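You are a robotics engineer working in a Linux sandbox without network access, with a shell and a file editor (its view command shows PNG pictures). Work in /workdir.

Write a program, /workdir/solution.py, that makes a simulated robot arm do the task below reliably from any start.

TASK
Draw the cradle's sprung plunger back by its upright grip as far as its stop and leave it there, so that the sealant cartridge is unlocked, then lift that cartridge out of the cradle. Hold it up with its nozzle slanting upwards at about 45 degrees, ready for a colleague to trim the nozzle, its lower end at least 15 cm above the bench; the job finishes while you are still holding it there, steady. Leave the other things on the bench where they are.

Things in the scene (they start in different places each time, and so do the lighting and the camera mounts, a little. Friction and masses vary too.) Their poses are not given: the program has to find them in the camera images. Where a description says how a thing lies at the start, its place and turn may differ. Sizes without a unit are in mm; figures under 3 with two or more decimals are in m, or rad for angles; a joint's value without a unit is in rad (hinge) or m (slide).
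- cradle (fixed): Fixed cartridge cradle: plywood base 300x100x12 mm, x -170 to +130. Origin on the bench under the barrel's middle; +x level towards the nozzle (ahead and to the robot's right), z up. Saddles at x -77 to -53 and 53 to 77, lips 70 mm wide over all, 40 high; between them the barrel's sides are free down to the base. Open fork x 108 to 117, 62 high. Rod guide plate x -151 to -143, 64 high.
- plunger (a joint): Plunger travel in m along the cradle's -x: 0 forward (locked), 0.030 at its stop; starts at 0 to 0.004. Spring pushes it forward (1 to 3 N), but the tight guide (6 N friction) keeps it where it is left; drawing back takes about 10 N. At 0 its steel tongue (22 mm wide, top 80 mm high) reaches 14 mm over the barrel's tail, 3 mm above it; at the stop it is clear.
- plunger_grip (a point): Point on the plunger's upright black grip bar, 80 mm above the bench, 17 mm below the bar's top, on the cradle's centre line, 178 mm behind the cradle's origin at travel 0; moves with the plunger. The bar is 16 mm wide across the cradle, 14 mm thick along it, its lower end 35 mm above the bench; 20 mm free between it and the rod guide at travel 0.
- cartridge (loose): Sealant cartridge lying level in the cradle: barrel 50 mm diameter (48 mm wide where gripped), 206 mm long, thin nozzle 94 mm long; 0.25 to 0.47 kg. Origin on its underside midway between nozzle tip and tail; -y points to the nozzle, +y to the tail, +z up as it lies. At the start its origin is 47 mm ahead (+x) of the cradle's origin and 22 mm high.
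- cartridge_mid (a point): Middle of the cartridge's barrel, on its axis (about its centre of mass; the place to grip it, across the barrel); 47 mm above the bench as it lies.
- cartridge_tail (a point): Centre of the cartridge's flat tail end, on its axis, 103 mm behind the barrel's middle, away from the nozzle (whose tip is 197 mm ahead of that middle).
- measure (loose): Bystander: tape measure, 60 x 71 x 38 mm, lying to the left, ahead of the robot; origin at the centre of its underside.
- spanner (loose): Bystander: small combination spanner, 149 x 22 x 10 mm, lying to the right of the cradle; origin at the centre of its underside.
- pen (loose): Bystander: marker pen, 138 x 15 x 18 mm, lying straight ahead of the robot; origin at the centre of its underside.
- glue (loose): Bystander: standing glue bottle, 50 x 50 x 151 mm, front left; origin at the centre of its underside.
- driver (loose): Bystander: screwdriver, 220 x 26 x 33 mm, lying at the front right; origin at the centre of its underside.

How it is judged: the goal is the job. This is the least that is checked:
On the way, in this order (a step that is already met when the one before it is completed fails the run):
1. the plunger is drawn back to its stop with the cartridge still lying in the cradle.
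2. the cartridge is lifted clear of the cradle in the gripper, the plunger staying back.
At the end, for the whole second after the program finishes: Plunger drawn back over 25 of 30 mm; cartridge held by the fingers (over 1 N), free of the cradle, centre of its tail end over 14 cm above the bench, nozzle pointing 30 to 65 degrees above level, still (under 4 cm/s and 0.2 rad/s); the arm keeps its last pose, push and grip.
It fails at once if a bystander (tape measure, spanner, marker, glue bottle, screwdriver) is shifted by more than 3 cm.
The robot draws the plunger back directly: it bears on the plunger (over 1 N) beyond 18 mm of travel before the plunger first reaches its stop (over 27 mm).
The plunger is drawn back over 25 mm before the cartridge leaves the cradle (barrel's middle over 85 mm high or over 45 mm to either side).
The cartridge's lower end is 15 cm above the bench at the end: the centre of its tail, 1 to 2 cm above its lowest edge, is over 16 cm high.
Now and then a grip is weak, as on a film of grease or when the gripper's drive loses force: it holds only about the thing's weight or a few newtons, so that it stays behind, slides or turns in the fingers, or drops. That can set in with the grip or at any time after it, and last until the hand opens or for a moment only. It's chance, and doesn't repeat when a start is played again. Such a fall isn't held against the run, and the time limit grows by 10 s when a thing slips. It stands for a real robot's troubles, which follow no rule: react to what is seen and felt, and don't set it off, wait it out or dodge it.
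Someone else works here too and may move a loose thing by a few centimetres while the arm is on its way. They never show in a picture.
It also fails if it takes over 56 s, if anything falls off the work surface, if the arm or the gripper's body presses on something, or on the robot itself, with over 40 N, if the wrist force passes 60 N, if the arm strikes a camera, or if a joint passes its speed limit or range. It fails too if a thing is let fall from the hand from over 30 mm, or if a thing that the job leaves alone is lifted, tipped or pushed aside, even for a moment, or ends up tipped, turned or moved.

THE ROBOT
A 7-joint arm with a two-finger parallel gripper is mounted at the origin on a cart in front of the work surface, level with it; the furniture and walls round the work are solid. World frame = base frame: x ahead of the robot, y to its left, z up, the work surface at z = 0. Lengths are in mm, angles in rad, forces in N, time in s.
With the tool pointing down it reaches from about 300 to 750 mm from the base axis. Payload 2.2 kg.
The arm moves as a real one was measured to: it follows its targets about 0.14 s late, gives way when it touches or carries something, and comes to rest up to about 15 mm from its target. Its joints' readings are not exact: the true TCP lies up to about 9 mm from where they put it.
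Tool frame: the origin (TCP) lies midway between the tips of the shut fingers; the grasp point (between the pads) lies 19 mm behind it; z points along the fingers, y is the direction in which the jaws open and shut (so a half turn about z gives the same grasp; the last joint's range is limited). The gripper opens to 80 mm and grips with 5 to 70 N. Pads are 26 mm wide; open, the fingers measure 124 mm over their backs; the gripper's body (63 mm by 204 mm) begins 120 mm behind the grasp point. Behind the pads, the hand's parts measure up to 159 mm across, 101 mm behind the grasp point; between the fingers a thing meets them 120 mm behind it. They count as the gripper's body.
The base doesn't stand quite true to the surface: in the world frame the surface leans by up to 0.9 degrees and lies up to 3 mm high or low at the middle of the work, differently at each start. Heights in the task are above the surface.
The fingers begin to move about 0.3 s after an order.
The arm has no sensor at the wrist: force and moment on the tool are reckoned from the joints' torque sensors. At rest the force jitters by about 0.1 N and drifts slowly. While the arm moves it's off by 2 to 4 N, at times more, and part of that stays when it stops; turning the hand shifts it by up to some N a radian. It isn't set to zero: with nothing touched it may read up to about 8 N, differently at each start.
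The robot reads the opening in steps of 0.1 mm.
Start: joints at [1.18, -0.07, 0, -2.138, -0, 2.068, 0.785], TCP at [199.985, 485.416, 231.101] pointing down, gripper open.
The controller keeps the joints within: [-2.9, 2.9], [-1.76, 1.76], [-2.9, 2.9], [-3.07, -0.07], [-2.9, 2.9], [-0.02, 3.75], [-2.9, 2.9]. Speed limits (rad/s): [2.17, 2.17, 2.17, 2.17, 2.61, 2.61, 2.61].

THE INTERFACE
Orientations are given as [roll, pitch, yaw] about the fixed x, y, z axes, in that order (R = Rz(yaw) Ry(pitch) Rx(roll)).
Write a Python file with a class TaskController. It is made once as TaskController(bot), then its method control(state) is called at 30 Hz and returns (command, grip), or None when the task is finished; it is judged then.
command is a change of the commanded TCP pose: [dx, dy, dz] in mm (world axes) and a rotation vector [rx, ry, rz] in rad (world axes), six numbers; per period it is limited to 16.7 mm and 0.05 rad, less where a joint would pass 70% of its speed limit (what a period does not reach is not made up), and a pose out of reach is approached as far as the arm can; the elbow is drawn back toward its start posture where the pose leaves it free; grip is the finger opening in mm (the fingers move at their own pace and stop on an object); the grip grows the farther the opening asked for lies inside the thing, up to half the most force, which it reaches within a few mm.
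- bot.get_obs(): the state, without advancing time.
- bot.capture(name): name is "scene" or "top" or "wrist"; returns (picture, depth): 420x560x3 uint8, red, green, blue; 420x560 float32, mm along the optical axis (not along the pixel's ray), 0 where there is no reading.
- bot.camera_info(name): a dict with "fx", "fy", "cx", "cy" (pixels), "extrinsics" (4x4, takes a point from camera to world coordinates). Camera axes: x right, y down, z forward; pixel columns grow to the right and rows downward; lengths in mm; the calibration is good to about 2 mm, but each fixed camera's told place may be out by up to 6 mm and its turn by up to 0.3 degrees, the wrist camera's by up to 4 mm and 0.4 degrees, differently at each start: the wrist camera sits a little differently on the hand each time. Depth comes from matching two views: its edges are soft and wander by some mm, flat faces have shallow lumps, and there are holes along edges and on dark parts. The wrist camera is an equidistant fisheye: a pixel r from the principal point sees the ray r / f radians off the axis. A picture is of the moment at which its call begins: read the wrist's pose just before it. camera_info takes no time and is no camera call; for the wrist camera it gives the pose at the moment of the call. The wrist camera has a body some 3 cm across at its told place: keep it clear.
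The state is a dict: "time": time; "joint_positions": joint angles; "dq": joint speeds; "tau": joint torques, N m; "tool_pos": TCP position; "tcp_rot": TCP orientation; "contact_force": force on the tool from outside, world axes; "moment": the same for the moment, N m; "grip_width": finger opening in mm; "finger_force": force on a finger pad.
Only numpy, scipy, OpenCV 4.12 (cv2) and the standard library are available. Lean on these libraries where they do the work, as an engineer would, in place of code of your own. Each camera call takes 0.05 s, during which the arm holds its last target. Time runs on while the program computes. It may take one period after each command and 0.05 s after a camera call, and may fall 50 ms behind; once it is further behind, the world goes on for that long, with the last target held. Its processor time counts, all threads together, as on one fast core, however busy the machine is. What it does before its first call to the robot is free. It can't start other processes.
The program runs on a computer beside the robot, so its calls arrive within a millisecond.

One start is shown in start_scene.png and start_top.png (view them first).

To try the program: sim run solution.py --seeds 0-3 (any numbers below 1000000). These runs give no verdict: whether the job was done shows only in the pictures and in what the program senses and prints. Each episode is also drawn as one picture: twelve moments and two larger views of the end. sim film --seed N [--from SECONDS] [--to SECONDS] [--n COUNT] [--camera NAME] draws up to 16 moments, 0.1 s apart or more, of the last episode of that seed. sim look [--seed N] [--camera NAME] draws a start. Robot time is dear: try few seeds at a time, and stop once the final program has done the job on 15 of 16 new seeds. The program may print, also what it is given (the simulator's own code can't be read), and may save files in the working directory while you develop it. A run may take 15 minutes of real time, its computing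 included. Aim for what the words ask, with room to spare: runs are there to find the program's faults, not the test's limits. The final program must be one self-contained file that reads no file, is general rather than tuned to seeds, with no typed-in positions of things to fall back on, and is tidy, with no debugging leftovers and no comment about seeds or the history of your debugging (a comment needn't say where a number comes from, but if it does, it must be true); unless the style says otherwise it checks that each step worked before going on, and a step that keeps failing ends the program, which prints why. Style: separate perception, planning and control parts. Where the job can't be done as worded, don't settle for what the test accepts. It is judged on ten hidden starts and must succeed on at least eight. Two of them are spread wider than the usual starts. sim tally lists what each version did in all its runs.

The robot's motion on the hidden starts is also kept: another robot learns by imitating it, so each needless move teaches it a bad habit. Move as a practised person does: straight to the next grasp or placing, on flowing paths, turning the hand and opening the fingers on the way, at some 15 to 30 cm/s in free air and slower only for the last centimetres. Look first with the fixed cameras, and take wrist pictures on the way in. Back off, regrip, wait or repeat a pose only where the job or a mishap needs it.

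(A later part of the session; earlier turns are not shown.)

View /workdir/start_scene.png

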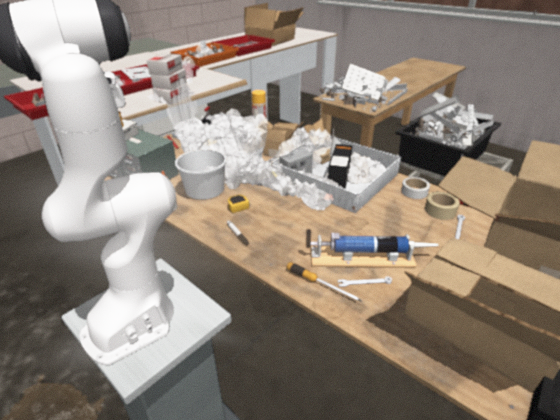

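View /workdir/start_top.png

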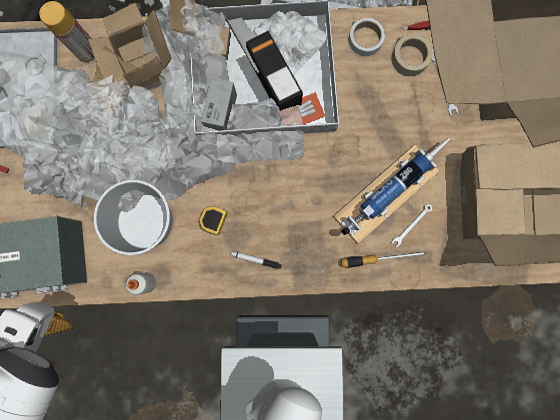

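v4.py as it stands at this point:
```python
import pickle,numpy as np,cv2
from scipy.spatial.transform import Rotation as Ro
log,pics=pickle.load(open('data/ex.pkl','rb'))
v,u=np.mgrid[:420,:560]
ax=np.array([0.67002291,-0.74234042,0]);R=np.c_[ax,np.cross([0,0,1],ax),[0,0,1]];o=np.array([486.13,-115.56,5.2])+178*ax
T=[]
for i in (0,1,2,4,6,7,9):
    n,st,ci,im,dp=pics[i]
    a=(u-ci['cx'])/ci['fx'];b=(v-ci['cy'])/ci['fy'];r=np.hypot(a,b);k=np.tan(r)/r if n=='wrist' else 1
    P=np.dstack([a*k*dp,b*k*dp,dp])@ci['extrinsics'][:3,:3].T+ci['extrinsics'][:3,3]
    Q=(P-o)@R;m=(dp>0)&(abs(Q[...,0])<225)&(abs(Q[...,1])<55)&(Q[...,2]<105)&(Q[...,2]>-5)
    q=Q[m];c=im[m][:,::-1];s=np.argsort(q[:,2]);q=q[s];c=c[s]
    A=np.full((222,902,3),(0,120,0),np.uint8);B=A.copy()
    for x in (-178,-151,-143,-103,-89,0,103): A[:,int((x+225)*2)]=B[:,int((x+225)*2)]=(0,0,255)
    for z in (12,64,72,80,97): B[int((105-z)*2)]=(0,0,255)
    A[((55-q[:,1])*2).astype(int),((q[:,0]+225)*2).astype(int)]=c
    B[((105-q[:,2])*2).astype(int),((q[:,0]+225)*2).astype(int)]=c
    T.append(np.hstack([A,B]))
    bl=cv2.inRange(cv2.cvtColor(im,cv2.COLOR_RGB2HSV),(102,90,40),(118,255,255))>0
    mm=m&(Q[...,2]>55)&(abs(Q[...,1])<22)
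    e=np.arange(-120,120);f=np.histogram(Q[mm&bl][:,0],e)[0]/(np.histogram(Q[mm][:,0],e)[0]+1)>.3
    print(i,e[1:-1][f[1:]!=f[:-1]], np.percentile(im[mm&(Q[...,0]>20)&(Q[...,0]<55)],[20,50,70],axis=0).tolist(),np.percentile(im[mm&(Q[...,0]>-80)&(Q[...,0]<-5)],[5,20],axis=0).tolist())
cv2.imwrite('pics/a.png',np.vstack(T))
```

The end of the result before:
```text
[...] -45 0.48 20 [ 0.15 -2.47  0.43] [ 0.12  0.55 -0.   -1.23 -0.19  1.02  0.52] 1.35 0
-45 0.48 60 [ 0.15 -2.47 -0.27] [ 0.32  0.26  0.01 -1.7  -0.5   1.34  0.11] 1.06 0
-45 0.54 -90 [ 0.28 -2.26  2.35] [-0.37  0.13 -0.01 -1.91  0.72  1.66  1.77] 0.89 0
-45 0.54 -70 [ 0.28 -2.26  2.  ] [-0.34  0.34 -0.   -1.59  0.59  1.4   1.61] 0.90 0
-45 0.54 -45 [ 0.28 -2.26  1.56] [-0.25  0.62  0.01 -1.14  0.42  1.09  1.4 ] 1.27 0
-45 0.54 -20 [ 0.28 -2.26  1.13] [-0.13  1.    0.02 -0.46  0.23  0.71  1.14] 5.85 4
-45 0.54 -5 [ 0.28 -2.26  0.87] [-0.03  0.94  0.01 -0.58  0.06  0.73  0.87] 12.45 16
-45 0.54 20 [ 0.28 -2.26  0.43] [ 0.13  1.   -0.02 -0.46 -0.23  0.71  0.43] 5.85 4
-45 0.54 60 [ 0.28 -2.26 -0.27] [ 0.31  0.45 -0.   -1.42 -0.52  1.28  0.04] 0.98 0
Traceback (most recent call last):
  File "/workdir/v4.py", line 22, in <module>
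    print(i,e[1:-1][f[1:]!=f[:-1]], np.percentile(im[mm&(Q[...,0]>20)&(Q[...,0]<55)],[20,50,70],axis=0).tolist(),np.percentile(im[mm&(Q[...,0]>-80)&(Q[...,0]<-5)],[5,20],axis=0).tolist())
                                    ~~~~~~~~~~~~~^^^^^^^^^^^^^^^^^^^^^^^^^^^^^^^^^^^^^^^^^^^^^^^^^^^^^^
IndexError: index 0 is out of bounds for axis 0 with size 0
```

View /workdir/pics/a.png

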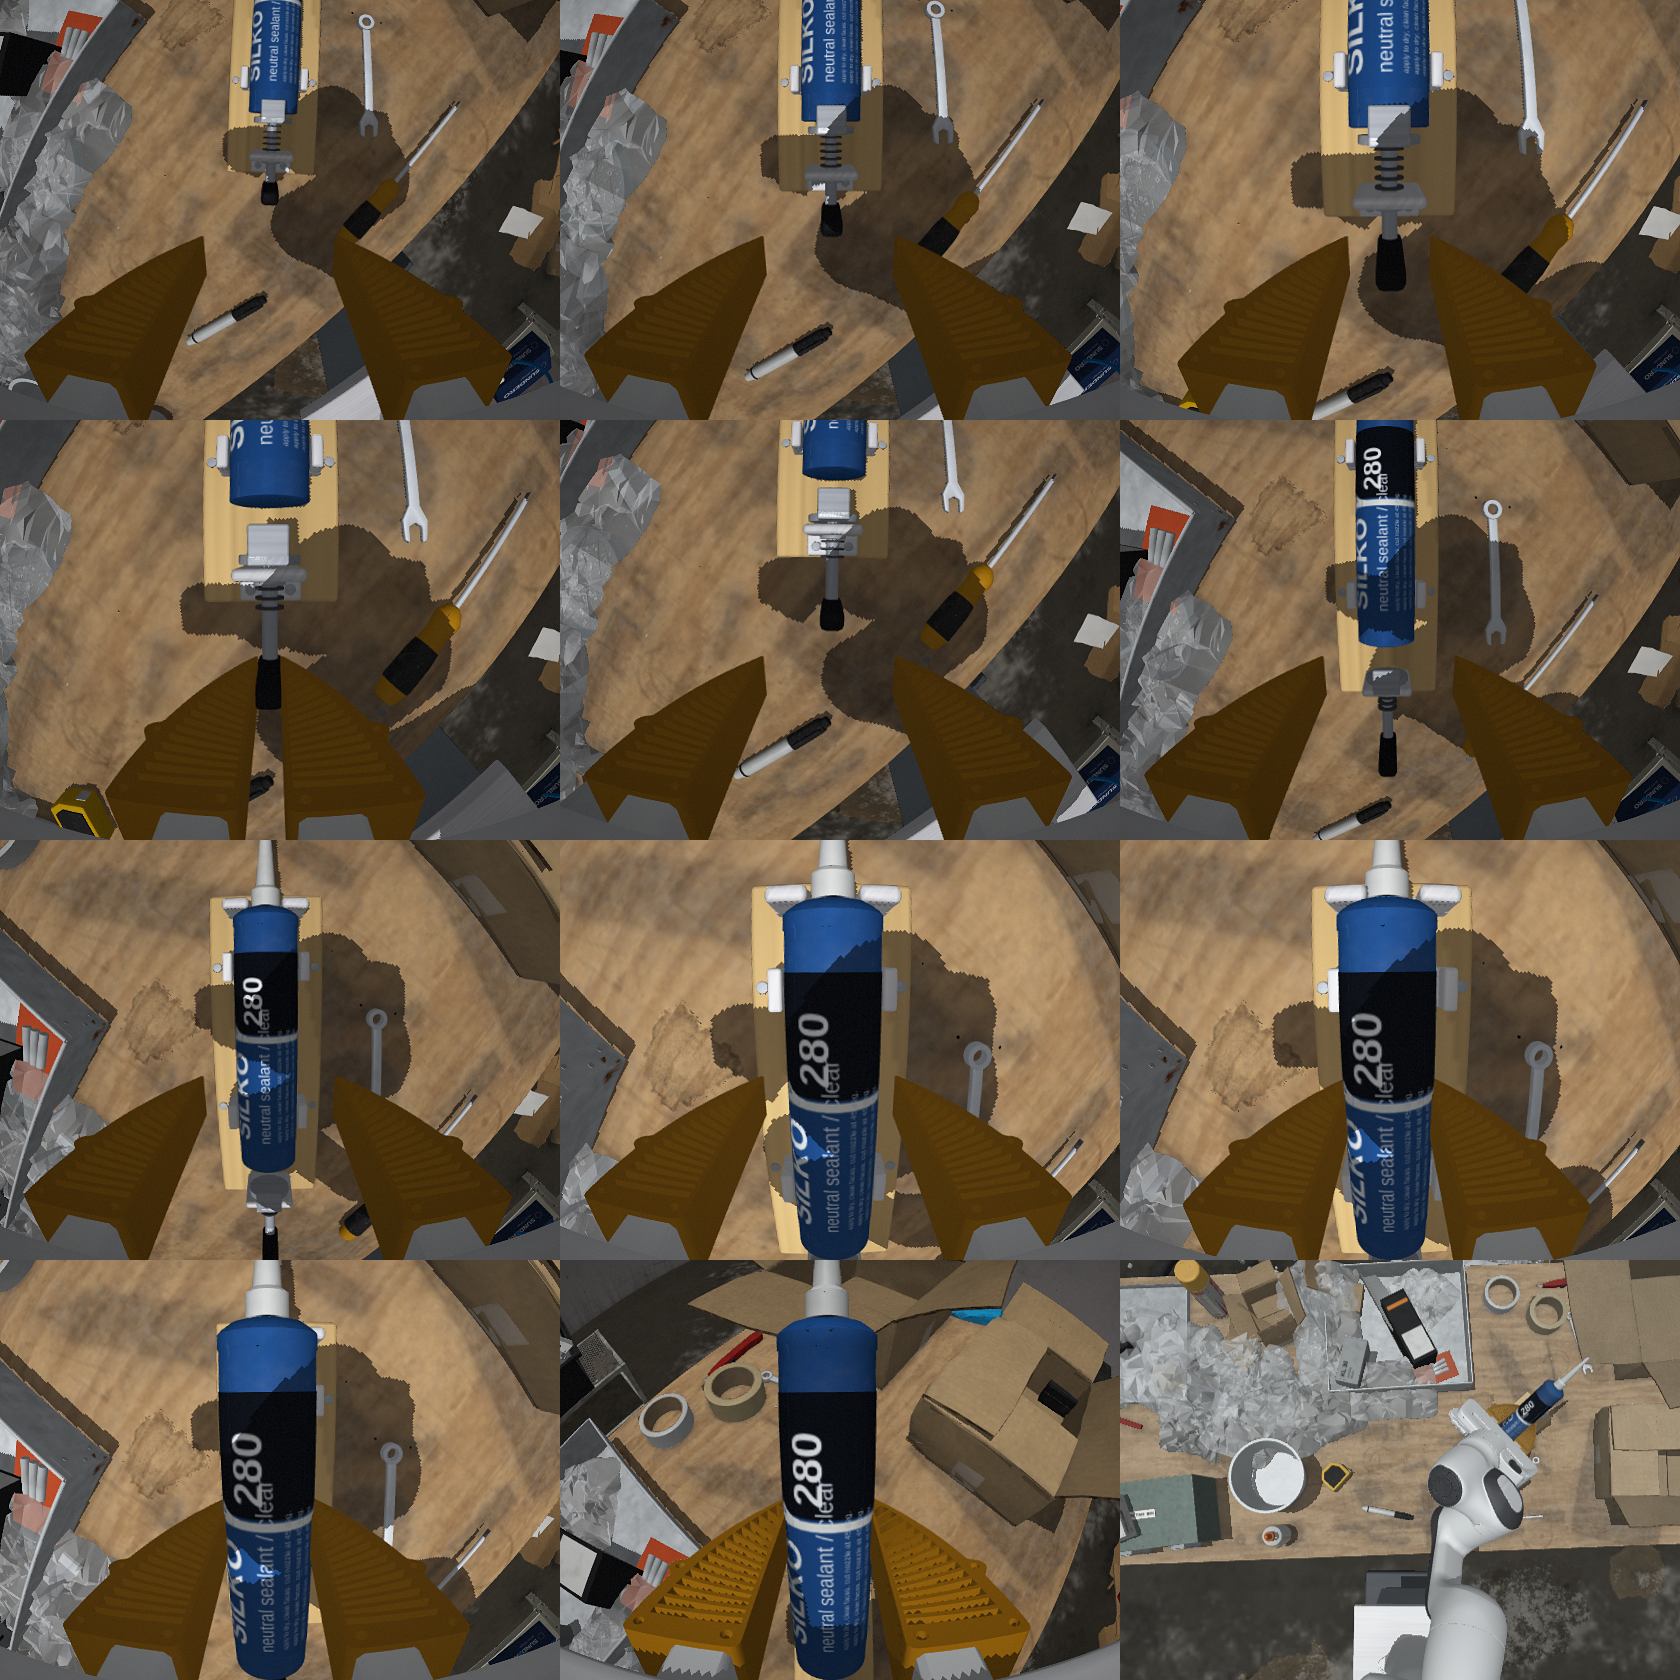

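```bash
cd /workdir; sed -i 's/^    print(i,e/    if i in(0,6,7,9): print(i,e/' v4.py; python3 v4.py
```

View /workdir/pics/a.png

```text
0 [-105 -104 -102 -100  -99  -97  -96  -94  -93    6   34   35   71  104] [[18.0, 22.0, 29.0], [33.0, 39.0, 45.0], [106.19999999999999, 109.19999999999999, 114.6]] [[46.0, 69.7, 100.0], [50.0, 82.0, 126.0]]
6 [-107    9   14   16   74   85   86   87] [[7.0, 10.0, 16.0], [11.0, 13.0, 19.0], [45.59999999999991, 48.0, 54.0]] [[10.0, 28.0, 53.0], [13.0, 30.0, 55.0]]
7 [-113    9   14   16   74  108] [[5.0, 6.0, 10.0], [8.0, 10.0, 13.0], [21.0, 22.0, 25.0]] [[10.0, 29.0, 56.0], [13.0, 32.0, 58.0]]
9 [-119 -117 -115 -114 -113 -112    9   14   16   74  109] [[7.0, 9.0, 12.0], [10.0, 12.0, 15.0], [17.0, 18.0, 23.499999999999545]] [[13.0, 34.0, 62.0], [15.0, 36.0, 66.0]]
```

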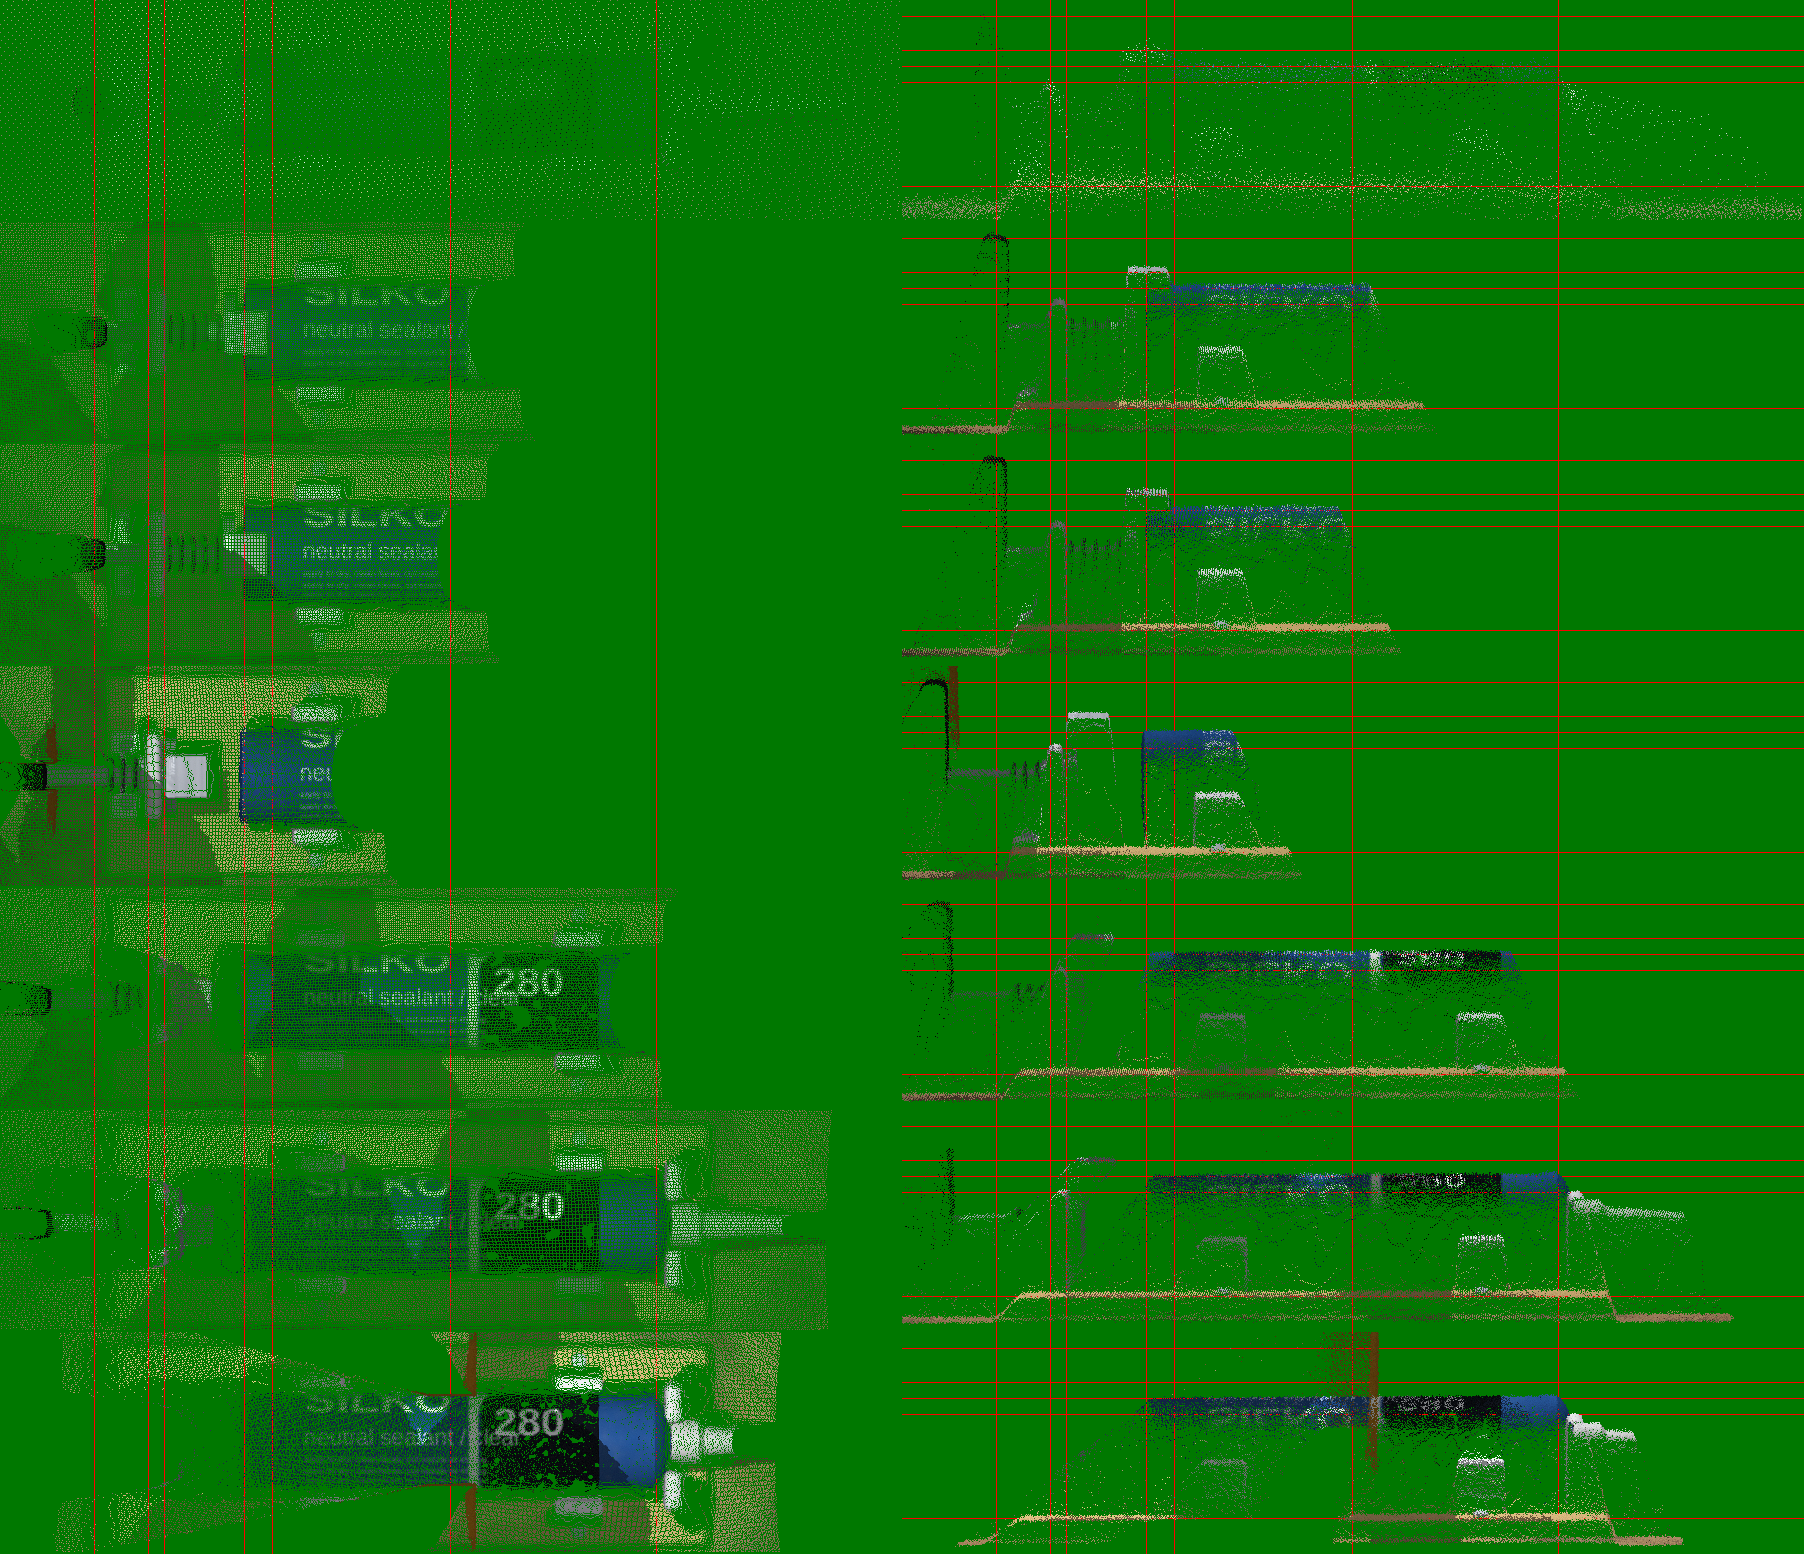

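```bash
cd /workdir; cat > solution.py <<'E'
"""Unlock a sealant cartridge from its cradle and hold it up with the nozzle slanting upwards.

Lengths are in mm, angles in rad, forces in N, times in s.
Parts: perception, planning, control, and the task that strings them together.
"""
from collections import deque
from dataclasses import dataclass
from itertools import product

import cv2
import numpy as np
from numpy.linalg import norm
from scipy.interpolate import BSpline
from scipy.ndimage import gaussian_filter1d
from scipy.optimize import least_squares
from scipy.spatial.transform import Rotation

cv2.setNumThreads(1)

X, Y, Z = np.eye(3)
PERIOD = 1 / 30

# Cradle, in its own frame; the plunger's parts at zero travel.
GRIP_BAR = np.array([-178.0, 0.0, 80.0])
SEAT = np.array([0.0, 0.0, 47.0])
TONGUE_X, TONGUE_TOP = -101.0, 80.0
REAR_LIP_X, LIP_TOP = -65.0, 40.0
FULL_TRAVEL = 30.0
UNLOCKED_TRAVEL = 27.0

# Cartridge, along its axis from the barrel's middle towards the nozzle.
RADIUS, HALF_LENGTH = 24.5, 103.0
DARK_BAND = (9.0, 74.0)
NOZZLE = (120.0, 190.0)

# Gripper.
OPEN, BAR_OPENING, SHUT = 80.0, 44.0, 0.0
PAD_DEPTH, PAD_HALF_WIDTH = 19.0, 13.0
BAR_WIDTHS, BARREL_WIDTHS = (9.0, 22.0), (38.0, 54.0)

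# The hold: the nozzle's slant and the height of the tail's centre, with what counts as reached.
SLANT, SLANT_TOLERANCE = np.radians(45), np.radians(6)
TAIL_HEIGHT, LEAST_TAIL_HEIGHT = 200.0, 180.0
LOAD_SAG = 15.0

ATTEMPTS = 4


class StepFailed(Exception):
    """A step of the job that could not be completed."""


def unit(vector):
    return vector / max(norm(vector), 1e-9)


def heading(vector):
    return np.arctan2(vector[1], vector[0])


def wrap(angle):
    return (angle + np.pi) % (2 * np.pi) - np.pi


def angle_between(a, b):
    return np.arccos(np.clip(a @ b, -1, 1))


@dataclass
class Pose:
    pos: np.ndarray
    rot: Rotation

    def to_world(self, points):
        return points @ self.rot.as_matrix().T + self.pos

    def to_local(self, points):
        return (points - self.pos) @ self.rot.as_matrix()

    def moved(self, offset):
        return Pose(self.pos + offset, self.rot)


@dataclass
class Cartridge:
    """The barrel's middle and the unit axis towards the nozzle."""
    mid: np.ndarray
    axis: np.ndarray

    @property
    def tail(self):
        return self.mid - HALF_LENGTH * self.axis

    @property
    def slant(self):
        return np.arcsin(self.axis[2])

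    def seen_from(self, frame):
        return Cartridge(frame.to_local(self.mid), frame.rot.inv().apply(self.axis))

    def near(self, other, distance, degrees):
        return (norm(self.mid - other.mid) < distance
                and angle_between(self.axis, other.axis) < np.radians(degrees))


# ---------------------------------------------------------------------------- perception

@dataclass
class View:
    """World points of one picture, which of them are blue, and the hand's pose at that moment."""
    points: np.ndarray
    blue: np.ndarray
    hand: Pose


def inside(points, low, high):
    return points[np.all((points > low) & (points < high), axis=1)]


def thin_out(points, count):
    return points[::max(1, len(points) // count)]


def axial_radial(points, origin, axis):
    """Distances of points along a line and away from it."""
    offsets = points - origin
    along = offsets @ axis
    return along, np.sqrt(np.maximum(np.einsum("ij,ij->i", offsets, offsets) - along ** 2, 0))


class Cameras:
    STRIDE = {"top": 1, "scene": 1, "wrist": 2}
    BLUE_HSV = (101, 85, 35), (119, 255, 255)

    def __init__(self, bot):
        self.bot = bot
        self.rays = {}
        self.mount_error = np.zeros(3)

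    def _rays(self, name, info, shape):
        """Each pixel's ray, scaled to unit depth."""
        if name not in self.rays:
            stride = self.STRIDE[name]
            rows, cols = np.mgrid[:shape[0]:stride, :shape[1]:stride].reshape(2, -1)
            xy = np.column_stack([(cols - info["cx"]) / info["fx"], (rows - info["cy"]) / info["fy"]])
            if name == "wrist":
                off_axis = np.maximum(norm(xy, axis=1, keepdims=True), 1e-9)
                xy *= np.tan(off_axis) / off_axis
            self.rays[name] = np.column_stack([xy, np.ones(len(xy))])
        return self.rays[name]

    def look(self, name="wrist"):
        state = self.bot.get_obs()
        hand = Pose(state["tool_pos"], Rotation.from_euler("xyz", state["tcp_rot"]))
        info = self.bot.camera_info(name)
        picture, depth = self.bot.capture(name)
        rays = self._rays(name, info, depth.shape)
        stride = self.STRIDE[name]
        picture = np.ascontiguousarray(picture[::stride, ::stride])
        depth = depth[::stride, ::stride].ravel()
        camera = np.asarray(info["extrinsics"])
        points = (rays * depth[:, None]) @ camera[:3, :3].T + camera[:3, 3]
        if name == "wrist":
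            points -= hand.rot.apply(self.mount_error)
        blue = cv2.inRange(cv2.cvtColor(picture, cv2.COLOR_RGB2HSV), *self.BLUE_HSV) > 0
        blue &= picture[..., 2].astype(int) - picture[..., 0] > 22
        keep = ((depth > 0) & (points[:, 2] > -30) & (points[:, 0] > 150)
                & (np.hypot(points[:, 0], points[:, 1]) < 1000))
        return View(points[keep], blue.ravel()[keep], hand)

    def calibrate_wrist(self):
        """Measure the wrist camera's sideways mounting error on the open fingers."""
        view = self.look()
        local = view.hand.to_local(view.points)
        left = inside(local, (-30, 25, -85), (30, 85, -35))
        right = inside(local, (-30, -85, -85), (30, -25, -35))
        if min(len(left), len(right)) > 100:
            front = np.percentile(np.r_[left[:, 0], right[:, 0]], 92)
            centre = (np.percentile(left[:, 1], 15) + np.percentile(right[:, 1], 85)) / 2
            self.mount_error = np.clip([front - PAD_HALF_WIDTH, centre, 0], -5, 5)


def fit_barrel_axis(points, origin, axis):
    """Refine a line so that the points lie on a cylinder of the barrel's radius about it."""
    across = np.linalg.svd(axis[None])[2][1:]
    points = thin_out(points, 400)

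    def line(p):
        return origin + p[:2] @ across, unit(axis + p[2:] @ across / 100)

    fit = least_squares(lambda p: axial_radial(points, *line(p))[1] - RADIUS, np.zeros(4),
                        loss="cauchy", f_scale=1.5, ftol=1e-3, max_nfev=15)
    return line(fit.x)


def read_label(view, origin, axis):
    """Place the cartridge along a known axis by its blue ends, dark band and nozzle."""
    along, radial = axial_radial(view.points, origin, axis)
    on_barrel = np.abs(radial - RADIUS) < 4

    def profile(chosen):
        counts = np.histogram(along[chosen], bins=701, range=(-350.5, 350.5))[0]
        return gaussian_filter1d(counts.astype(float), 1.5)

    blue, other = profile(on_barrel & view.blue), profile(on_barrel & ~view.blue)
    total = blue + other + 0.1 * blue.max() + 1e-9
    slim = np.minimum(profile(radial < 11), 1)
    x = np.arange(-200, 201)
    band = (x > DARK_BAND[0]) & (x < DARK_BAND[1])
    painted = (np.abs(x - 1) <= HALF_LENGTH + 1) & ~band
    evidence = [(blue / total, 2.0 * painted - 1), (other / total, 1.0 * band - painted),
                (slim, 0.3 * ((x > NOZZLE[0]) & (x < NOZZLE[1])))]
    scores = np.array([sum(np.correlate(seen, model[::sign], "same") for seen, model in evidence)
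                       for sign in (1, -1)])
    if scores.max() < 60:
        return None
    reverse, place = np.unravel_index(scores.argmax(), scores.shape)
    return Cartridge(origin + (place - 350) * axis, -axis if reverse else axis)


def find_cartridge(view):
    """The cartridge wherever it lies or is held, or None if too little of it shows."""
    blue = thin_out(view.points[view.blue], 1500)
    if len(blue) < 100:
        return None
    chosen = blue[norm(blue - np.median(blue, axis=0), axis=1) < 2 * HALF_LENGTH]
    for reach in (50, 30, 30):
        if len(chosen) < 80:
            return None
        origin = chosen.mean(axis=0)
        axis = np.linalg.svd(chosen - origin, full_matrices=False)[2][0]
        chosen = chosen[axial_radial(chosen, origin, axis)[1] < reach]
    if len(chosen) < 80:
        return None
    return read_label(view, *fit_barrel_axis(chosen, origin - 0.7 * RADIUS * Z, axis))


def cradle_under(cartridge):
    """The cradle's frame, given the cartridge that lies in it."""
    return Pose(cartridge.mid - SEAT, Rotation.from_euler("z", heading(cartridge.axis)))


def measure_plunger(view, cradle):
    """The cradle's refined frame and the plunger's travel, from the tongue and the rear saddle.

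    Returns None if either does not show where it should.
    """
    local = inside(cradle.to_local(view.points), (-160, -60, 15), (-25, 60, 100))
    middle = inside(local, (-160, -28, 55), (-70, 28, 100))
    if len(middle) < 100:
        return None
    tongue = middle[np.abs(middle[:, 2] - np.percentile(middle[:, 2], 96)) < 3]
    low, high = np.percentile(tongue, [4, 96], axis=0)
    size, centre = high - low, (high + low) / 2
    if not (12 < size[0] < 30 and 12 < size[1] < 28):
        return None
    error = np.array([0, centre[1], np.median(tongue[:, 2]) - TONGUE_TOP])
    local = local - error
    local[:, 1] = np.abs(local[:, 1])
    lips = inside(local, (-100, 29, LIP_TOP - 3), (-30, 38, LIP_TOP + 4))
    if len(lips) < 12:
        return None
    error[0] = np.percentile(lips[:, 0], [15, 85]).mean() - REAR_LIP_X
    return Pose(cradle.to_world(error), cradle.rot), TONGUE_X - (centre[0] - error[0])


# ------------------------------------------------------------------------------ planning

def plan_path(start, via, goal, speed=280.0, braking=450.0, turn=(0.0, 0.8)):
    """One pose per period along a spline that rounds off the via points.

    The hand turns between the shares of the way given by `turn`.
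    """
    acceleration, turn_rate, samples = 900.0, 1.0, 200
    corners = np.array([start.pos, *via, goal.pos])
    degree = min(2, len(corners) - 1)
    knots = np.r_[[0] * degree, np.linspace(0, 1, len(corners) - degree + 1), [1] * degree]
    curve = BSpline(knots, corners, degree)(np.linspace(0, 1, 2000))
    arc = np.r_[0, np.cumsum(norm(np.diff(curve, axis=0), axis=1) + 1e-6)]
    share = np.linspace(0, 1, samples)
    step = arc[-1] / (samples - 1)

    def position(shares):
        return np.column_stack([np.interp(shares * arc[-1], arc, c) for c in curve.T])

    def turned(shares):
        u = np.clip((shares - turn[0]) / (turn[1] - turn[0]), 0, 1)
        return u * u * (3 - 2 * u)

    rotation = (goal.rot * start.rot.inv()).as_rotvec()
    curvature = norm(np.gradient(np.gradient(position(share), step, axis=0), step, axis=0), axis=1)
    turn_per_mm = np.gradient(turned(share), step) * norm(rotation)
    limit = np.minimum(speed, np.minimum(np.sqrt(acceleration / (curvature + 1e-9)),
                                         turn_rate / (turn_per_mm + 1e-9)))
    limit[[0, -1]] = 0
    ahead = (share[None] - share[:, None]) * arc[-1]
    pace = np.sqrt((limit ** 2 + 2 * np.maximum(braking * ahead, -acceleration * ahead)).min(axis=1))
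    times = np.r_[0, np.cumsum(2 * step / (pace[1:] + pace[:-1]))]
    ticks = np.linspace(0, times[-1], int(times[-1] / PERIOD) + 2)[1:]
    shares = np.interp(ticks, times, share)
    rotations = Rotation.from_rotvec(turned(shares)[:, None] * rotation) * start.rot
    return [Pose(pos, rotations[i]) for i, pos in enumerate(position(shares))]


def split_path(path, remaining):
    """Cut a path where it first comes within `remaining` of its end."""
    cut = next(i for i, pose in enumerate(path) if norm(pose.pos - path[-1].pos) <= remaining)
    return path[:cut], path[cut:]


def correct_path(path, end):
    """Ease a path over to a slightly different end position within its first two thirds."""
    u = np.minimum(np.linspace(0, 1.5, len(path) + 1)[1:], 1)
    return [pose.moved(w * (end - path[-1].pos)) for pose, w in zip(path, u * u * (3 - 2 * u))]


def hand_along(axis, roll=0.0):
    """Orientation with the tool's x along the axis and the fingers down, rolled about that axis."""
    down = unit(axis * axis[2] - Z)
    upright = Rotation.from_matrix(np.column_stack([axis, np.cross(down, axis), down]))
    return upright * Rotation.from_rotvec(roll * X)


def seated_cartridge(cradle):
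    return Cartridge(cradle.to_world(SEAT), cradle.rot.apply(X))


def bar_grasp(cradle, travel):
    return Pose(cradle.to_world(GRIP_BAR - travel * X - PAD_DEPTH * Z), hand_along(cradle.rot.apply(X)))


def barrel_grasp(cartridge, depth=PAD_DEPTH + 3, offset=0.0, roll=0.0):
    """Grasp across the barrel, with the camera on the nozzle's side if the last joint allows."""
    swing = np.degrees(wrap(heading(cartridge.axis) - heading(cartridge.mid)))
    rot = hand_along(cartridge.axis if -110 < swing < 130 else -cartridge.axis, roll)
    return Pose(cartridge.mid + offset * cartridge.axis + rot.apply(depth * Z), rot)


def clear_barrel_grasp(cartridge, view):
    """Grasp for a fallen cartridge: as central and upright as the things beside it leave room for."""
    points = view.points[norm(view.points - cartridge.mid, axis=1) < 220]
    points = thin_out(points[axial_radial(points, cartridge.mid, cartridge.axis)[1] > RADIUS + 6], 8000)

    def cost(choice):
        depth, offset, roll = choice
        x, y, z = barrel_grasp(cartridge, *choice).to_local(points).T
        fingers = (np.abs(x) < PAD_HALF_WIDTH + 4) & (z < 3) & (np.abs(y) < 52 - 0.35 * z)
        body = (np.abs(x) < 40) & (z < -130) & (np.abs(y) < 110)
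        return np.sum(fingers | body) + 0.4 * abs(offset) + 25 * abs(roll) - 2 * depth

    choices = product((17, 11), (0, -15, 15, -30, 30), (0, -0.25, 0.25, -0.5, 0.5))
    return barrel_grasp(cartridge, *min(choices, key=cost))


def approach_path(start, grasp, height, rise=False):
    """Arch over to `height` above a grasp, first rising if asked to, and come down along the fingers."""
    above = grasp.to_world(-height * Z)
    via = [np.r_[start.pos[:2], max(above[2], start.pos[2] + 1)]] if rise else []
    return plan_path(start, via + [above, grasp.to_world(-0.25 * height * Z)], grasp, braking=350, turn=(0, 0.82))


def hold_pose(hand, cartridge, bench):
    """Hand pose that presents a cartridge now held as given, within the joints' easy range."""
    held = cartridge.seen_from(hand)
    bearing = heading(cartridge.mid)
    if held.axis[0] > 0:
        outward, nearest, farthest = bearing, 560, 720
    else:
        outward, nearest, farthest = bearing + np.pi, 440, 470
    yaw = outward + np.clip(wrap(heading(cartridge.axis) - outward), -np.radians(55), np.radians(70))
    axis = Rotation.from_euler("yz", [-SLANT, yaw]).apply(X)
    swing = Rotation.from_euler("z", yaw - heading(cartridge.axis))
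    rot = Rotation.align_vectors(axis, swing.apply(cartridge.axis))[0] * swing * hand.rot
    reach = np.clip(norm(cartridge.mid[:2]), nearest, farthest)
    height = bench + TAIL_HEIGHT + HALF_LENGTH * axis[2] + LOAD_SAG
    mid = np.array([reach * np.cos(bearing), reach * np.sin(bearing), height])
    return Pose(mid - rot.apply(held.mid), rot)


def lift_path(start, hold):
    """Straight up until clear of the cradle, then on to the hold while tilting."""
    return plan_path(start, [start.pos + 70 * Z, start.pos + 140 * Z], hold, speed=220, braking=300, turn=(0.25, 1))


# ------------------------------------------------------------------------------- control

class Arm:
    """Turns poses into commands. Its motions are generators that yield one command per period."""
    LAG_TICKS = 6
    TRIM_GAIN, TRIM_LIMIT = 2.5, 20.0

    def __init__(self, state):
        self.state = state
        self.aim = self.sent = self.pose
        self.trim = np.zeros(3)
        self.opening = OPEN
        self.aims = deque([self.aim.pos], maxlen=self.LAG_TICKS)
        self.history = deque([state], maxlen=5)

    def update(self, state):
        self.state = state
        self.history.append(state)

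    @property
    def pose(self):
        return Pose(np.array(self.state["tool_pos"]), Rotation.from_euler("xyz", self.state["tcp_rot"]))

    @property
    def speed(self):
        first, last = self.history[0], self.history[-1]
        return norm(last["tool_pos"] - first["tool_pos"]) / max(last["time"] - first["time"], PERIOD)

    @property
    def force(self):
        return np.mean([state["contact_force"] for state in self.history], axis=0)

    @property
    def width(self):
        return self.state["grip_width"]

    def holds(self, widths):
        return widths[0] < self.width < widths[1]

    def fingers_stopped(self):
        return self.width < 3 or (self.history[-3]["finger_force"] > 1
                                  and abs(self.history[-3]["grip_width"] - self.width) < 0.5)

    def command(self, aim, servo=False):
        """The command towards a pose; with `servo`, the arm's standing error is trimmed away."""
        if servo:
            error = self.aims[0] - self.state["tool_pos"]
            motion = aim.pos - self.aims[0]
            if norm(motion) > 2:
                error -= (error @ unit(motion)) * unit(motion)
            self.trim = np.clip(self.trim + self.TRIM_GAIN * PERIOD * np.clip(error, -8, 8),
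                                -self.TRIM_LIMIT, self.TRIM_LIMIT)
        self.aim = aim
        self.aims.append(aim.pos)
        previous, self.sent = self.sent, aim.moved(self.trim)
        return np.r_[self.sent.pos - previous.pos, (self.sent.rot * previous.rot.inv()).as_rotvec()], self.opening

    def follow(self, path, servo=False, abort=None):
        """Run along a path; returns False if `abort` cut it short."""
        for pose in path:
            if abort and abort():
                return False
            yield self.command(pose, servo)
        return True

    def wait(self, timeout, until=None, servo=False):
        """Stay put; returns whether the condition came true in time."""
        return not (yield from self.follow([self.aim] * round(timeout / PERIOD), servo, until))

    def close_at_end(self, path, tolerance):
        """Finish an approach and grip, ordering the fingers early to cover their delay."""
        goal = path[-1]

        def lined_up():
            miss = goal.to_local(self.state["tool_pos"])
            return norm(miss[:2]) < tolerance and abs(miss[2]) < 14

        for pose in path:
            if lined_up():
                self.opening = SHUT
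            yield self.command(pose, servo=True)
        if self.opening != SHUT:
            yield from self.wait(1.0, lined_up, servo=True)
        self.opening = SHUT
        yield from self.wait(0.4, lambda: self.state["finger_force"] > 0.5, servo=True)
        yield from self.wait(1.5, self.fingers_stopped)

    def release(self, opening, enough):
        self.opening = opening
        yield from self.wait(1.5, lambda: self.width > enough)

    def pull(self, direction, distance):
        """Pull the gripped bar until it stalls against its stop or is lost, then ease off."""
        start, force_before = self.pose.pos, self.force
        origin, lead = self.aim, 0.0
        while self.holds(BAR_WIDTHS):
            drawn = (self.pose.pos - start) @ direction
            load = (force_before - self.force) @ direction
            stalled = drawn > distance - 5 and self.speed < 5 and load > 15
            if stalled or load > 28 or lead - drawn > 70 or drawn > distance + 20:
                break
            lead += (80 if drawn < distance / 3 else 45) * PERIOD
            yield self.command(origin.moved(lead * direction))
        # A little pull is left on, so that the hand cannot push the plunger forward again.
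        slack = max(lead - (self.pose.pos - start) @ direction - 4, 0)
        return [origin.moved((lead - slack * share) * direction) for share in np.linspace(0, 1, 9)[1:]]


# ---------------------------------------------------------------------------------- task

class TaskController:
    def __init__(self, bot):
        self.cameras = Cameras(bot)
        self.arm = Arm(bot.get_obs())
        self.cradle = None
        self.travel = 0.0
        self.script = self.job()

    def control(self, state):
        self.arm.update(state)
        try:
            return next(self.script, None)
        except StepFailed as reason:
            print(f"Giving up: {reason}")
            return None

    def job(self):
        cartridge, view = self.search("top", "scene", "top")
        self.cradle = cradle_under(cartridge)
        self.cameras.calibrate_wrist()
        for _ in range(ATTEMPTS):
            if self.travel < UNLOCKED_TRAVEL:
                yield from self.draw_plunger()
                cartridge = seated_cartridge(self.cradle)
            gripped = yield from self.grip_cartridge(cartridge, view)
            if gripped and (yield from self.present(gripped)):
                return
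            cartridge, view = yield from self.find_again()
        raise StepFailed(f"the cartridge was not held securely in {ATTEMPTS} attempts")

    def search(self, *cameras):
        for name in cameras:
            view = self.cameras.look(name)
            cartridge = find_cartridge(view)
            if cartridge:
                return cartridge, view
        raise StepFailed("no camera shows the cartridge")

    def is_seated(self, cartridge):
        return cartridge.near(seated_cartridge(self.cradle), 12, 4)

    def see_plunger(self, view):
        """Update the cradle's frame and the plunger's travel; returns whether the view showed them."""
        found = measure_plunger(view, self.cradle)
        if found:
            self.cradle, self.travel = found
        return bool(found)

    def draw_plunger(self):
        arm = self.arm
        for _ in range(ATTEMPTS):
            if (yield from self.grip_bar()):
                ease_off = yield from arm.pull(self.cradle.rot.apply(-X), FULL_TRAVEL - self.travel)
                yield from arm.follow(ease_off[:3])
                arm.opening = OPEN
                yield from arm.follow(ease_off[3:])
            drawn = self.see_plunger(self.cameras.look()) and self.travel > UNLOCKED_TRAVEL
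            yield from arm.release(OPEN if drawn else BAR_OPENING, enough=17 if drawn else 30)
            if drawn:
                return
            print(f"The plunger is not seen at its stop (travel {self.travel:.0f} mm).")
        raise StepFailed(f"the plunger did not reach its stop in {ATTEMPTS} attempts")

    def grip_bar(self):
        arm = self.arm
        arm.opening = BAR_OPENING
        grasp = bar_grasp(self.cradle, self.travel)
        if norm(arm.aim.pos - grasp.pos) < 60:
            path = plan_path(arm.aim, [], grasp, speed=120)
        else:
            far, path = split_path(approach_path(arm.aim, grasp, height=160), 70)
            yield from arm.follow(far)
            if not any(self.see_plunger(self.cameras.look()) for _ in range(4)):
                raise StepFailed("the wrist camera does not show the plunger where it should be")
            path = correct_path(path, bar_grasp(self.cradle, self.travel).pos)
        yield from arm.close_at_end(path, tolerance=4)
        return arm.holds(BAR_WIDTHS)

    def grip_cartridge(self, cartridge, view):
        """Grip the barrel, checking its place on the way in; returns it as gripped, or None."""
        arm = self.arm
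        if abs(cartridge.slant) > np.radians(50) or norm(cartridge.mid[:2]) > 800:
            raise StepFailed("the cartridge lies where it cannot be gripped from above")
        grasp = barrel_grasp(cartridge) if self.is_seated(cartridge) else clear_barrel_grasp(cartridge, view)
        far, near = split_path(approach_path(arm.aim, grasp, height=105, rise=True), 70)
        yield from arm.follow(far)
        seen = find_cartridge(self.cameras.look()) or cartridge
        if not seen.near(cartridge, 15, 6):
            print("The cartridge has moved.")
            return None
        yield from arm.close_at_end(correct_path(near, grasp.pos + seen.mid - cartridge.mid), tolerance=5)
        if not arm.holds(BARREL_WIDTHS):
            print("The fingers missed the barrel.")
            return None
        return seen

    def present(self, resting):
        """Lift the gripped cartridge into the hold; returns whether it is seen steady there."""
        arm = self.arm
        grasp, bench = arm.pose, self.cradle.pos[2]
        path = lift_path(arm.aim, hold_pose(grasp, resting, bench))

        def lost():
            return not arm.holds(BARREL_WIDTHS)

        for _ in range(ATTEMPTS):
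            yield from arm.follow(path, abort=lost)
            yield from arm.wait(1.0, lambda: lost() or arm.speed < 8)
            view = self.cameras.look()
            cartridge = find_cartridge(view)
            if lost() or not cartridge:
                print("The cartridge slipped out of the fingers.")
                return False
            height = cartridge.tail[2] - bench
            if abs(cartridge.slant - SLANT) < SLANT_TOLERANCE and height > LEAST_TAIL_HEIGHT:
                print(f"Done: plunger at {self.travel:.0f} mm, nozzle {np.degrees(cartridge.slant):.0f} "
                      f"degrees up, tail {height:.0f} mm above the bench.")
                return True
            path = plan_path(arm.aim, [], hold_pose(view.hand, cartridge, bench), turn=(0, 1))
        raise StepFailed("the hold was not reached")

    def find_again(self):
        arm = self.arm
        yield from arm.release(OPEN, enough=70)
        return self.search("wrist", "top", "scene")
E
cat > devtail.py <<'E'

# ---- development wrapper
import pickle as _pk, time as _t
_Base=TaskController
np.set_printoptions(precision=1,suppress=True,linewidth=200)
class _Bot:
    def __init__(s,b): s.b=b; s.pics=[]
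    def get_obs(s): return s.b.get_obs()
    def camera_info(s,n): return s.b.camera_info(n)
    def capture(s,n):
        st=s.b.get_obs();ci=s.b.camera_info(n);r=s.b.capture(n);s.pics.append((n,st,ci,*r));return r
_fc,_mp=find_cartridge,measure_plunger
_now=[0]
def find_cartridge(v):
    c=_fc(v)
    if c: h=c.seen_from(v.hand);print('%.2f cart'%_now[0],c.mid,'yaw %.1f slant %.1f'%(np.degrees(heading(c.axis)),np.degrees(c.slant)),'inhand',h.mid,np.degrees(h.axis[1:]))
    else: print('%.2f cart None'%_now[0])
    return c
def measure_plunger(v,c):
    r=_mp(v,c);print('%.2f plunger'%_now[0],r and (c.to_local(r[0].pos),round(float(r[1]),1),r[0].to_local(v.hand.pos)));return r
class TaskController(_Base):
    def __init__(s,bot): s._b=_Bot(bot);super().__init__(s._b);s._log=[];s._d=0
    def control(s,st):
        _now[0]=st['time'];r=super().control(st)
        s._log.append((st,s.arm.aim.pos,s.arm.trim,s.arm.opening))
        if r is not None: r=_inject(s,st,r)
        if r is None:
            f='/workdir/data/r_%d_%d.pkl'%tuple(abs(s._b.pics[0][2]['extrinsics'][[0,2],3]*10));print(f,'t %.1f'%st['time'],'q',np.round(st['joint_positions'],2).tolist(),'mount',s.cameras.mount_error,'w',st['grip_width'],round(st['finger_force'],1))
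            _pk.dump((s._log,s._b.pics,s.cradle.pos,s.cradle.rot.as_matrix()),open(f,'wb'))
        return r
def _inject(s,st,r): return r
E
cat > t1.py <<'E'
import pickle,time,numpy as np,solution as S
np.set_printoptions(precision=1,suppress=True,linewidth=200)
class B:
    def set(s,p): s.p=p
    def get_obs(s): return s.p[1]
    def camera_info(s,n): return s.p[2]
    def capture(s,n): return s.p[3:]
b=B();C=S.Cameras(b)
def f(c): return c and (c.mid,np.degrees([S.heading(c.axis),c.slant]))
if __name__=='__main__':
  for i in range(7,-1,-1):
    d=pickle.load(open(f'data/s{i}.pkl','rb'));o=[]
    for n in('top','top2','scene'):
        b.set((n,d['st'],*d[n]));t=time.process_time();c=S.find_cartridge(C.look(n.strip('2')));o+=[f(c),int((time.process_time()-t)*1e3)]
    b.set((n,d['st'],*d['wrist']));C.mount_error*=0;C.calibrate_wrist();print(i,*o,C.mount_error)
  log,pics=pickle.load(open('data/ex.pkl','rb'));cr=None
  for p in pics:
    b.set(p);t=time.process_time();v=C.look(p[0]);c=S.find_cartridge(v);t=time.process_time()-t;cr=cr or S.cradle_under(c);m=S.measure_plunger(v,cr)
    print(p[0],f(c),int(t*1e3),m and (cr.to_local(m[0].pos),m[1]))
  t=time.process_time();p=S.approach_path(S.Arm(log[0][0]).pose,S.bar_grasp(cr,0),160);print(time.process_time()-t,len(p));print(np.array([x.pos for x in p[::6]]))
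E
OPENBLAS_NUM_THREADS=1 python3 t1.py
```

```text
7 (array([521.1, -93.4,  46.6]), array([-63.2,  -0.4])) 28 (array([520.3, -92.8,  46.9]), array([-63.6,  -1.4])) 12 (array([513.5, -92.7,  43.6]), array([-65. ,  -1.6])) 17 [-0.3 -1.8  0. ]
6 (array([ 625.5, -206.2,   49. ]), array([-26.6,  -1.5])) 17 (array([ 625.6, -206.3,   49.2]), array([-26.3,  -0.7])) 15 (array([ 622.1, -201.2,   52.5]), array([-26.3,  -1. ])) 15 [-0.4  0.5  0. ]
5 (array([ 579.2, -217.9,   34.8]), array([-42.4,  -0.7])) 14 (array([ 578. , -217.8,   34.2]), array([-42.9,  -1.1])) 13 (array([ 576.5, -216. ,   43.2]), array([-43.2,  -0.7])) 12 [2.5 0.3 0. ]
4 (array([586.1, -94.6,  44.4]), array([-65.1,  -0.1])) 16 (array([586. , -94.4,  45.4]), array([-66. ,  -0.3])) 14 (array([583.3, -95.5,  51. ]), array([-64.5,  -0.6])) 11 [ 0.8 -0.7  0. ]
3 (array([ 571.9, -299.9,   48.6]), array([-78.5,   0.2])) 14 (array([ 571.6, -299.7,   47.5]), array([-79.1,  -0.8])) 13 (array([ 570.7, -292.2,   42.6]), array([-77.5,   0.3])) 12 [ 0.1 -0.5  0. ]
2 (array([ 632.6, -191.3,   49.6]), array([-41.7,   0.2])) 14 (array([ 632. , -191.1,   49.9]), array([-41.2,  -0.6])) 12 (array([ 624.4, -186.8,   43.4]), array([-41.2,  -0.9])) 11 [-3.2 -0.2  0. ]
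1 (array([ 553.8, -255.6,   43.4]), array([-19.7,  -0.9])) 14 (array([ 554.1, -255.3,   43.7]), array([-19.1,  -0.5])) 12 (array([ 557.7, -261.5,   46.3]), array([-19.1,  -0.7])) 11 [-1.6 -3.3  0. ]
0 (array([ 607.1, -242.4,   51.7]), array([-48.8,  -0.5])) 13 (array([ 607.7, -242.6,   50.5]), array([-48.8,   0.2])) 11 (array([ 601.7, -246.5,   49.6]), array([-48.6,  -0.5])) 11 [-1.9  0.6  0. ]
top (array([ 607.1, -242.4,   51.7]), array([-48.8,  -0.5])) 15 None
wrist (array([ 543.8, -178.8,   53.3]), array([132. ,  -0.2])) 5 (array([ 4.5, -6.2,  1.6]), np.float64(0.37623212980992093))
wrist (array([ 538.9, -173.5,   53. ]), array([132.2,  -0.3])) 5 (array([ 3.7, -6.2,  1.2]), np.float64(0.12485959717335504))
wrist (array([ 534. , -168.1,   52.5]), array([132.3,  -0.3])) 6 (array([ 2.7, -6.3,  1. ]), np.float64(-0.3497518759713927))
wrist None 6 (array([ 1.7, -6. ,  0.7]), np.float64(27.84766847593923))
wrist None 7 (array([ 3.3, -5.9,  1.2]), np.float64(28.89085347030567))
wrist (array([ 605.7, -249. ,   53.1]), array([-48.1,   0.2])) 6 (array([ 5. , -7.6,  0.9]), np.float64(28.29503137539467))
wrist (array([ 605.6, -250.3,   52.6]), array([-48.1,   0.1])) 6 (array([ 6.5, -8.6,  0.6]), np.float64(29.136455265715796))
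wrist (array([ 605.4, -250.2,   52.1]), array([-48. ,   0.1])) 6 (array([ 8.1, -7.5, -9.2]), np.float64(-9.946446115872163))
wrist (array([ 607.7, -248.5,   52.2]), array([-48. ,   0.2])) 6 (array([ 6. , -4.5, -9.1]), np.float64(-12.633600086087256))
wrist (array([ 609.5, -246.3,  121.6]), array([-48.1,   0.1])) 6 None
wrist (array([ 602.4, -236.3,  272.7]), array([-46.8,  43.5])) 6 None
top (array([ 604.5, -232.6,  271.4]), array([-47.3,  42.4])) 14 None
scene (array([ 600. , -236. ,  269.4]), array([-46.7,  42.6])) 14 None
0.0014979010000000237 113
[[ 201.1  484.2  230.9]
 [ 211.2  463.4  230.7]
 [ 234.5  415.5  230.1]
 [ 259.   365.2  229.2]
 [ 282.7  316.7  228. ]
 [ 303.3  274.5  226.8]
 [ 322.2  235.6  225.3]
 [ 340.5  198.   223.7]
 [ 358.9  160.4  221.7]
 [ 377.9  121.3  219.2]
 [ 398.8   78.5  215.8]
 [ 422.6   29.5  210.8]
 [ 447.   -20.4  203.8]
 [ 469.2  -66.   193.9]
 [ 484.7  -97.9  180.8]
 [ 489.9 -108.5  157.6]
 [ 489.9 -108.5  115.5]
 [ 489.9 -108.5   85.2]
 [ 489.9 -108.5   69.2]]
```

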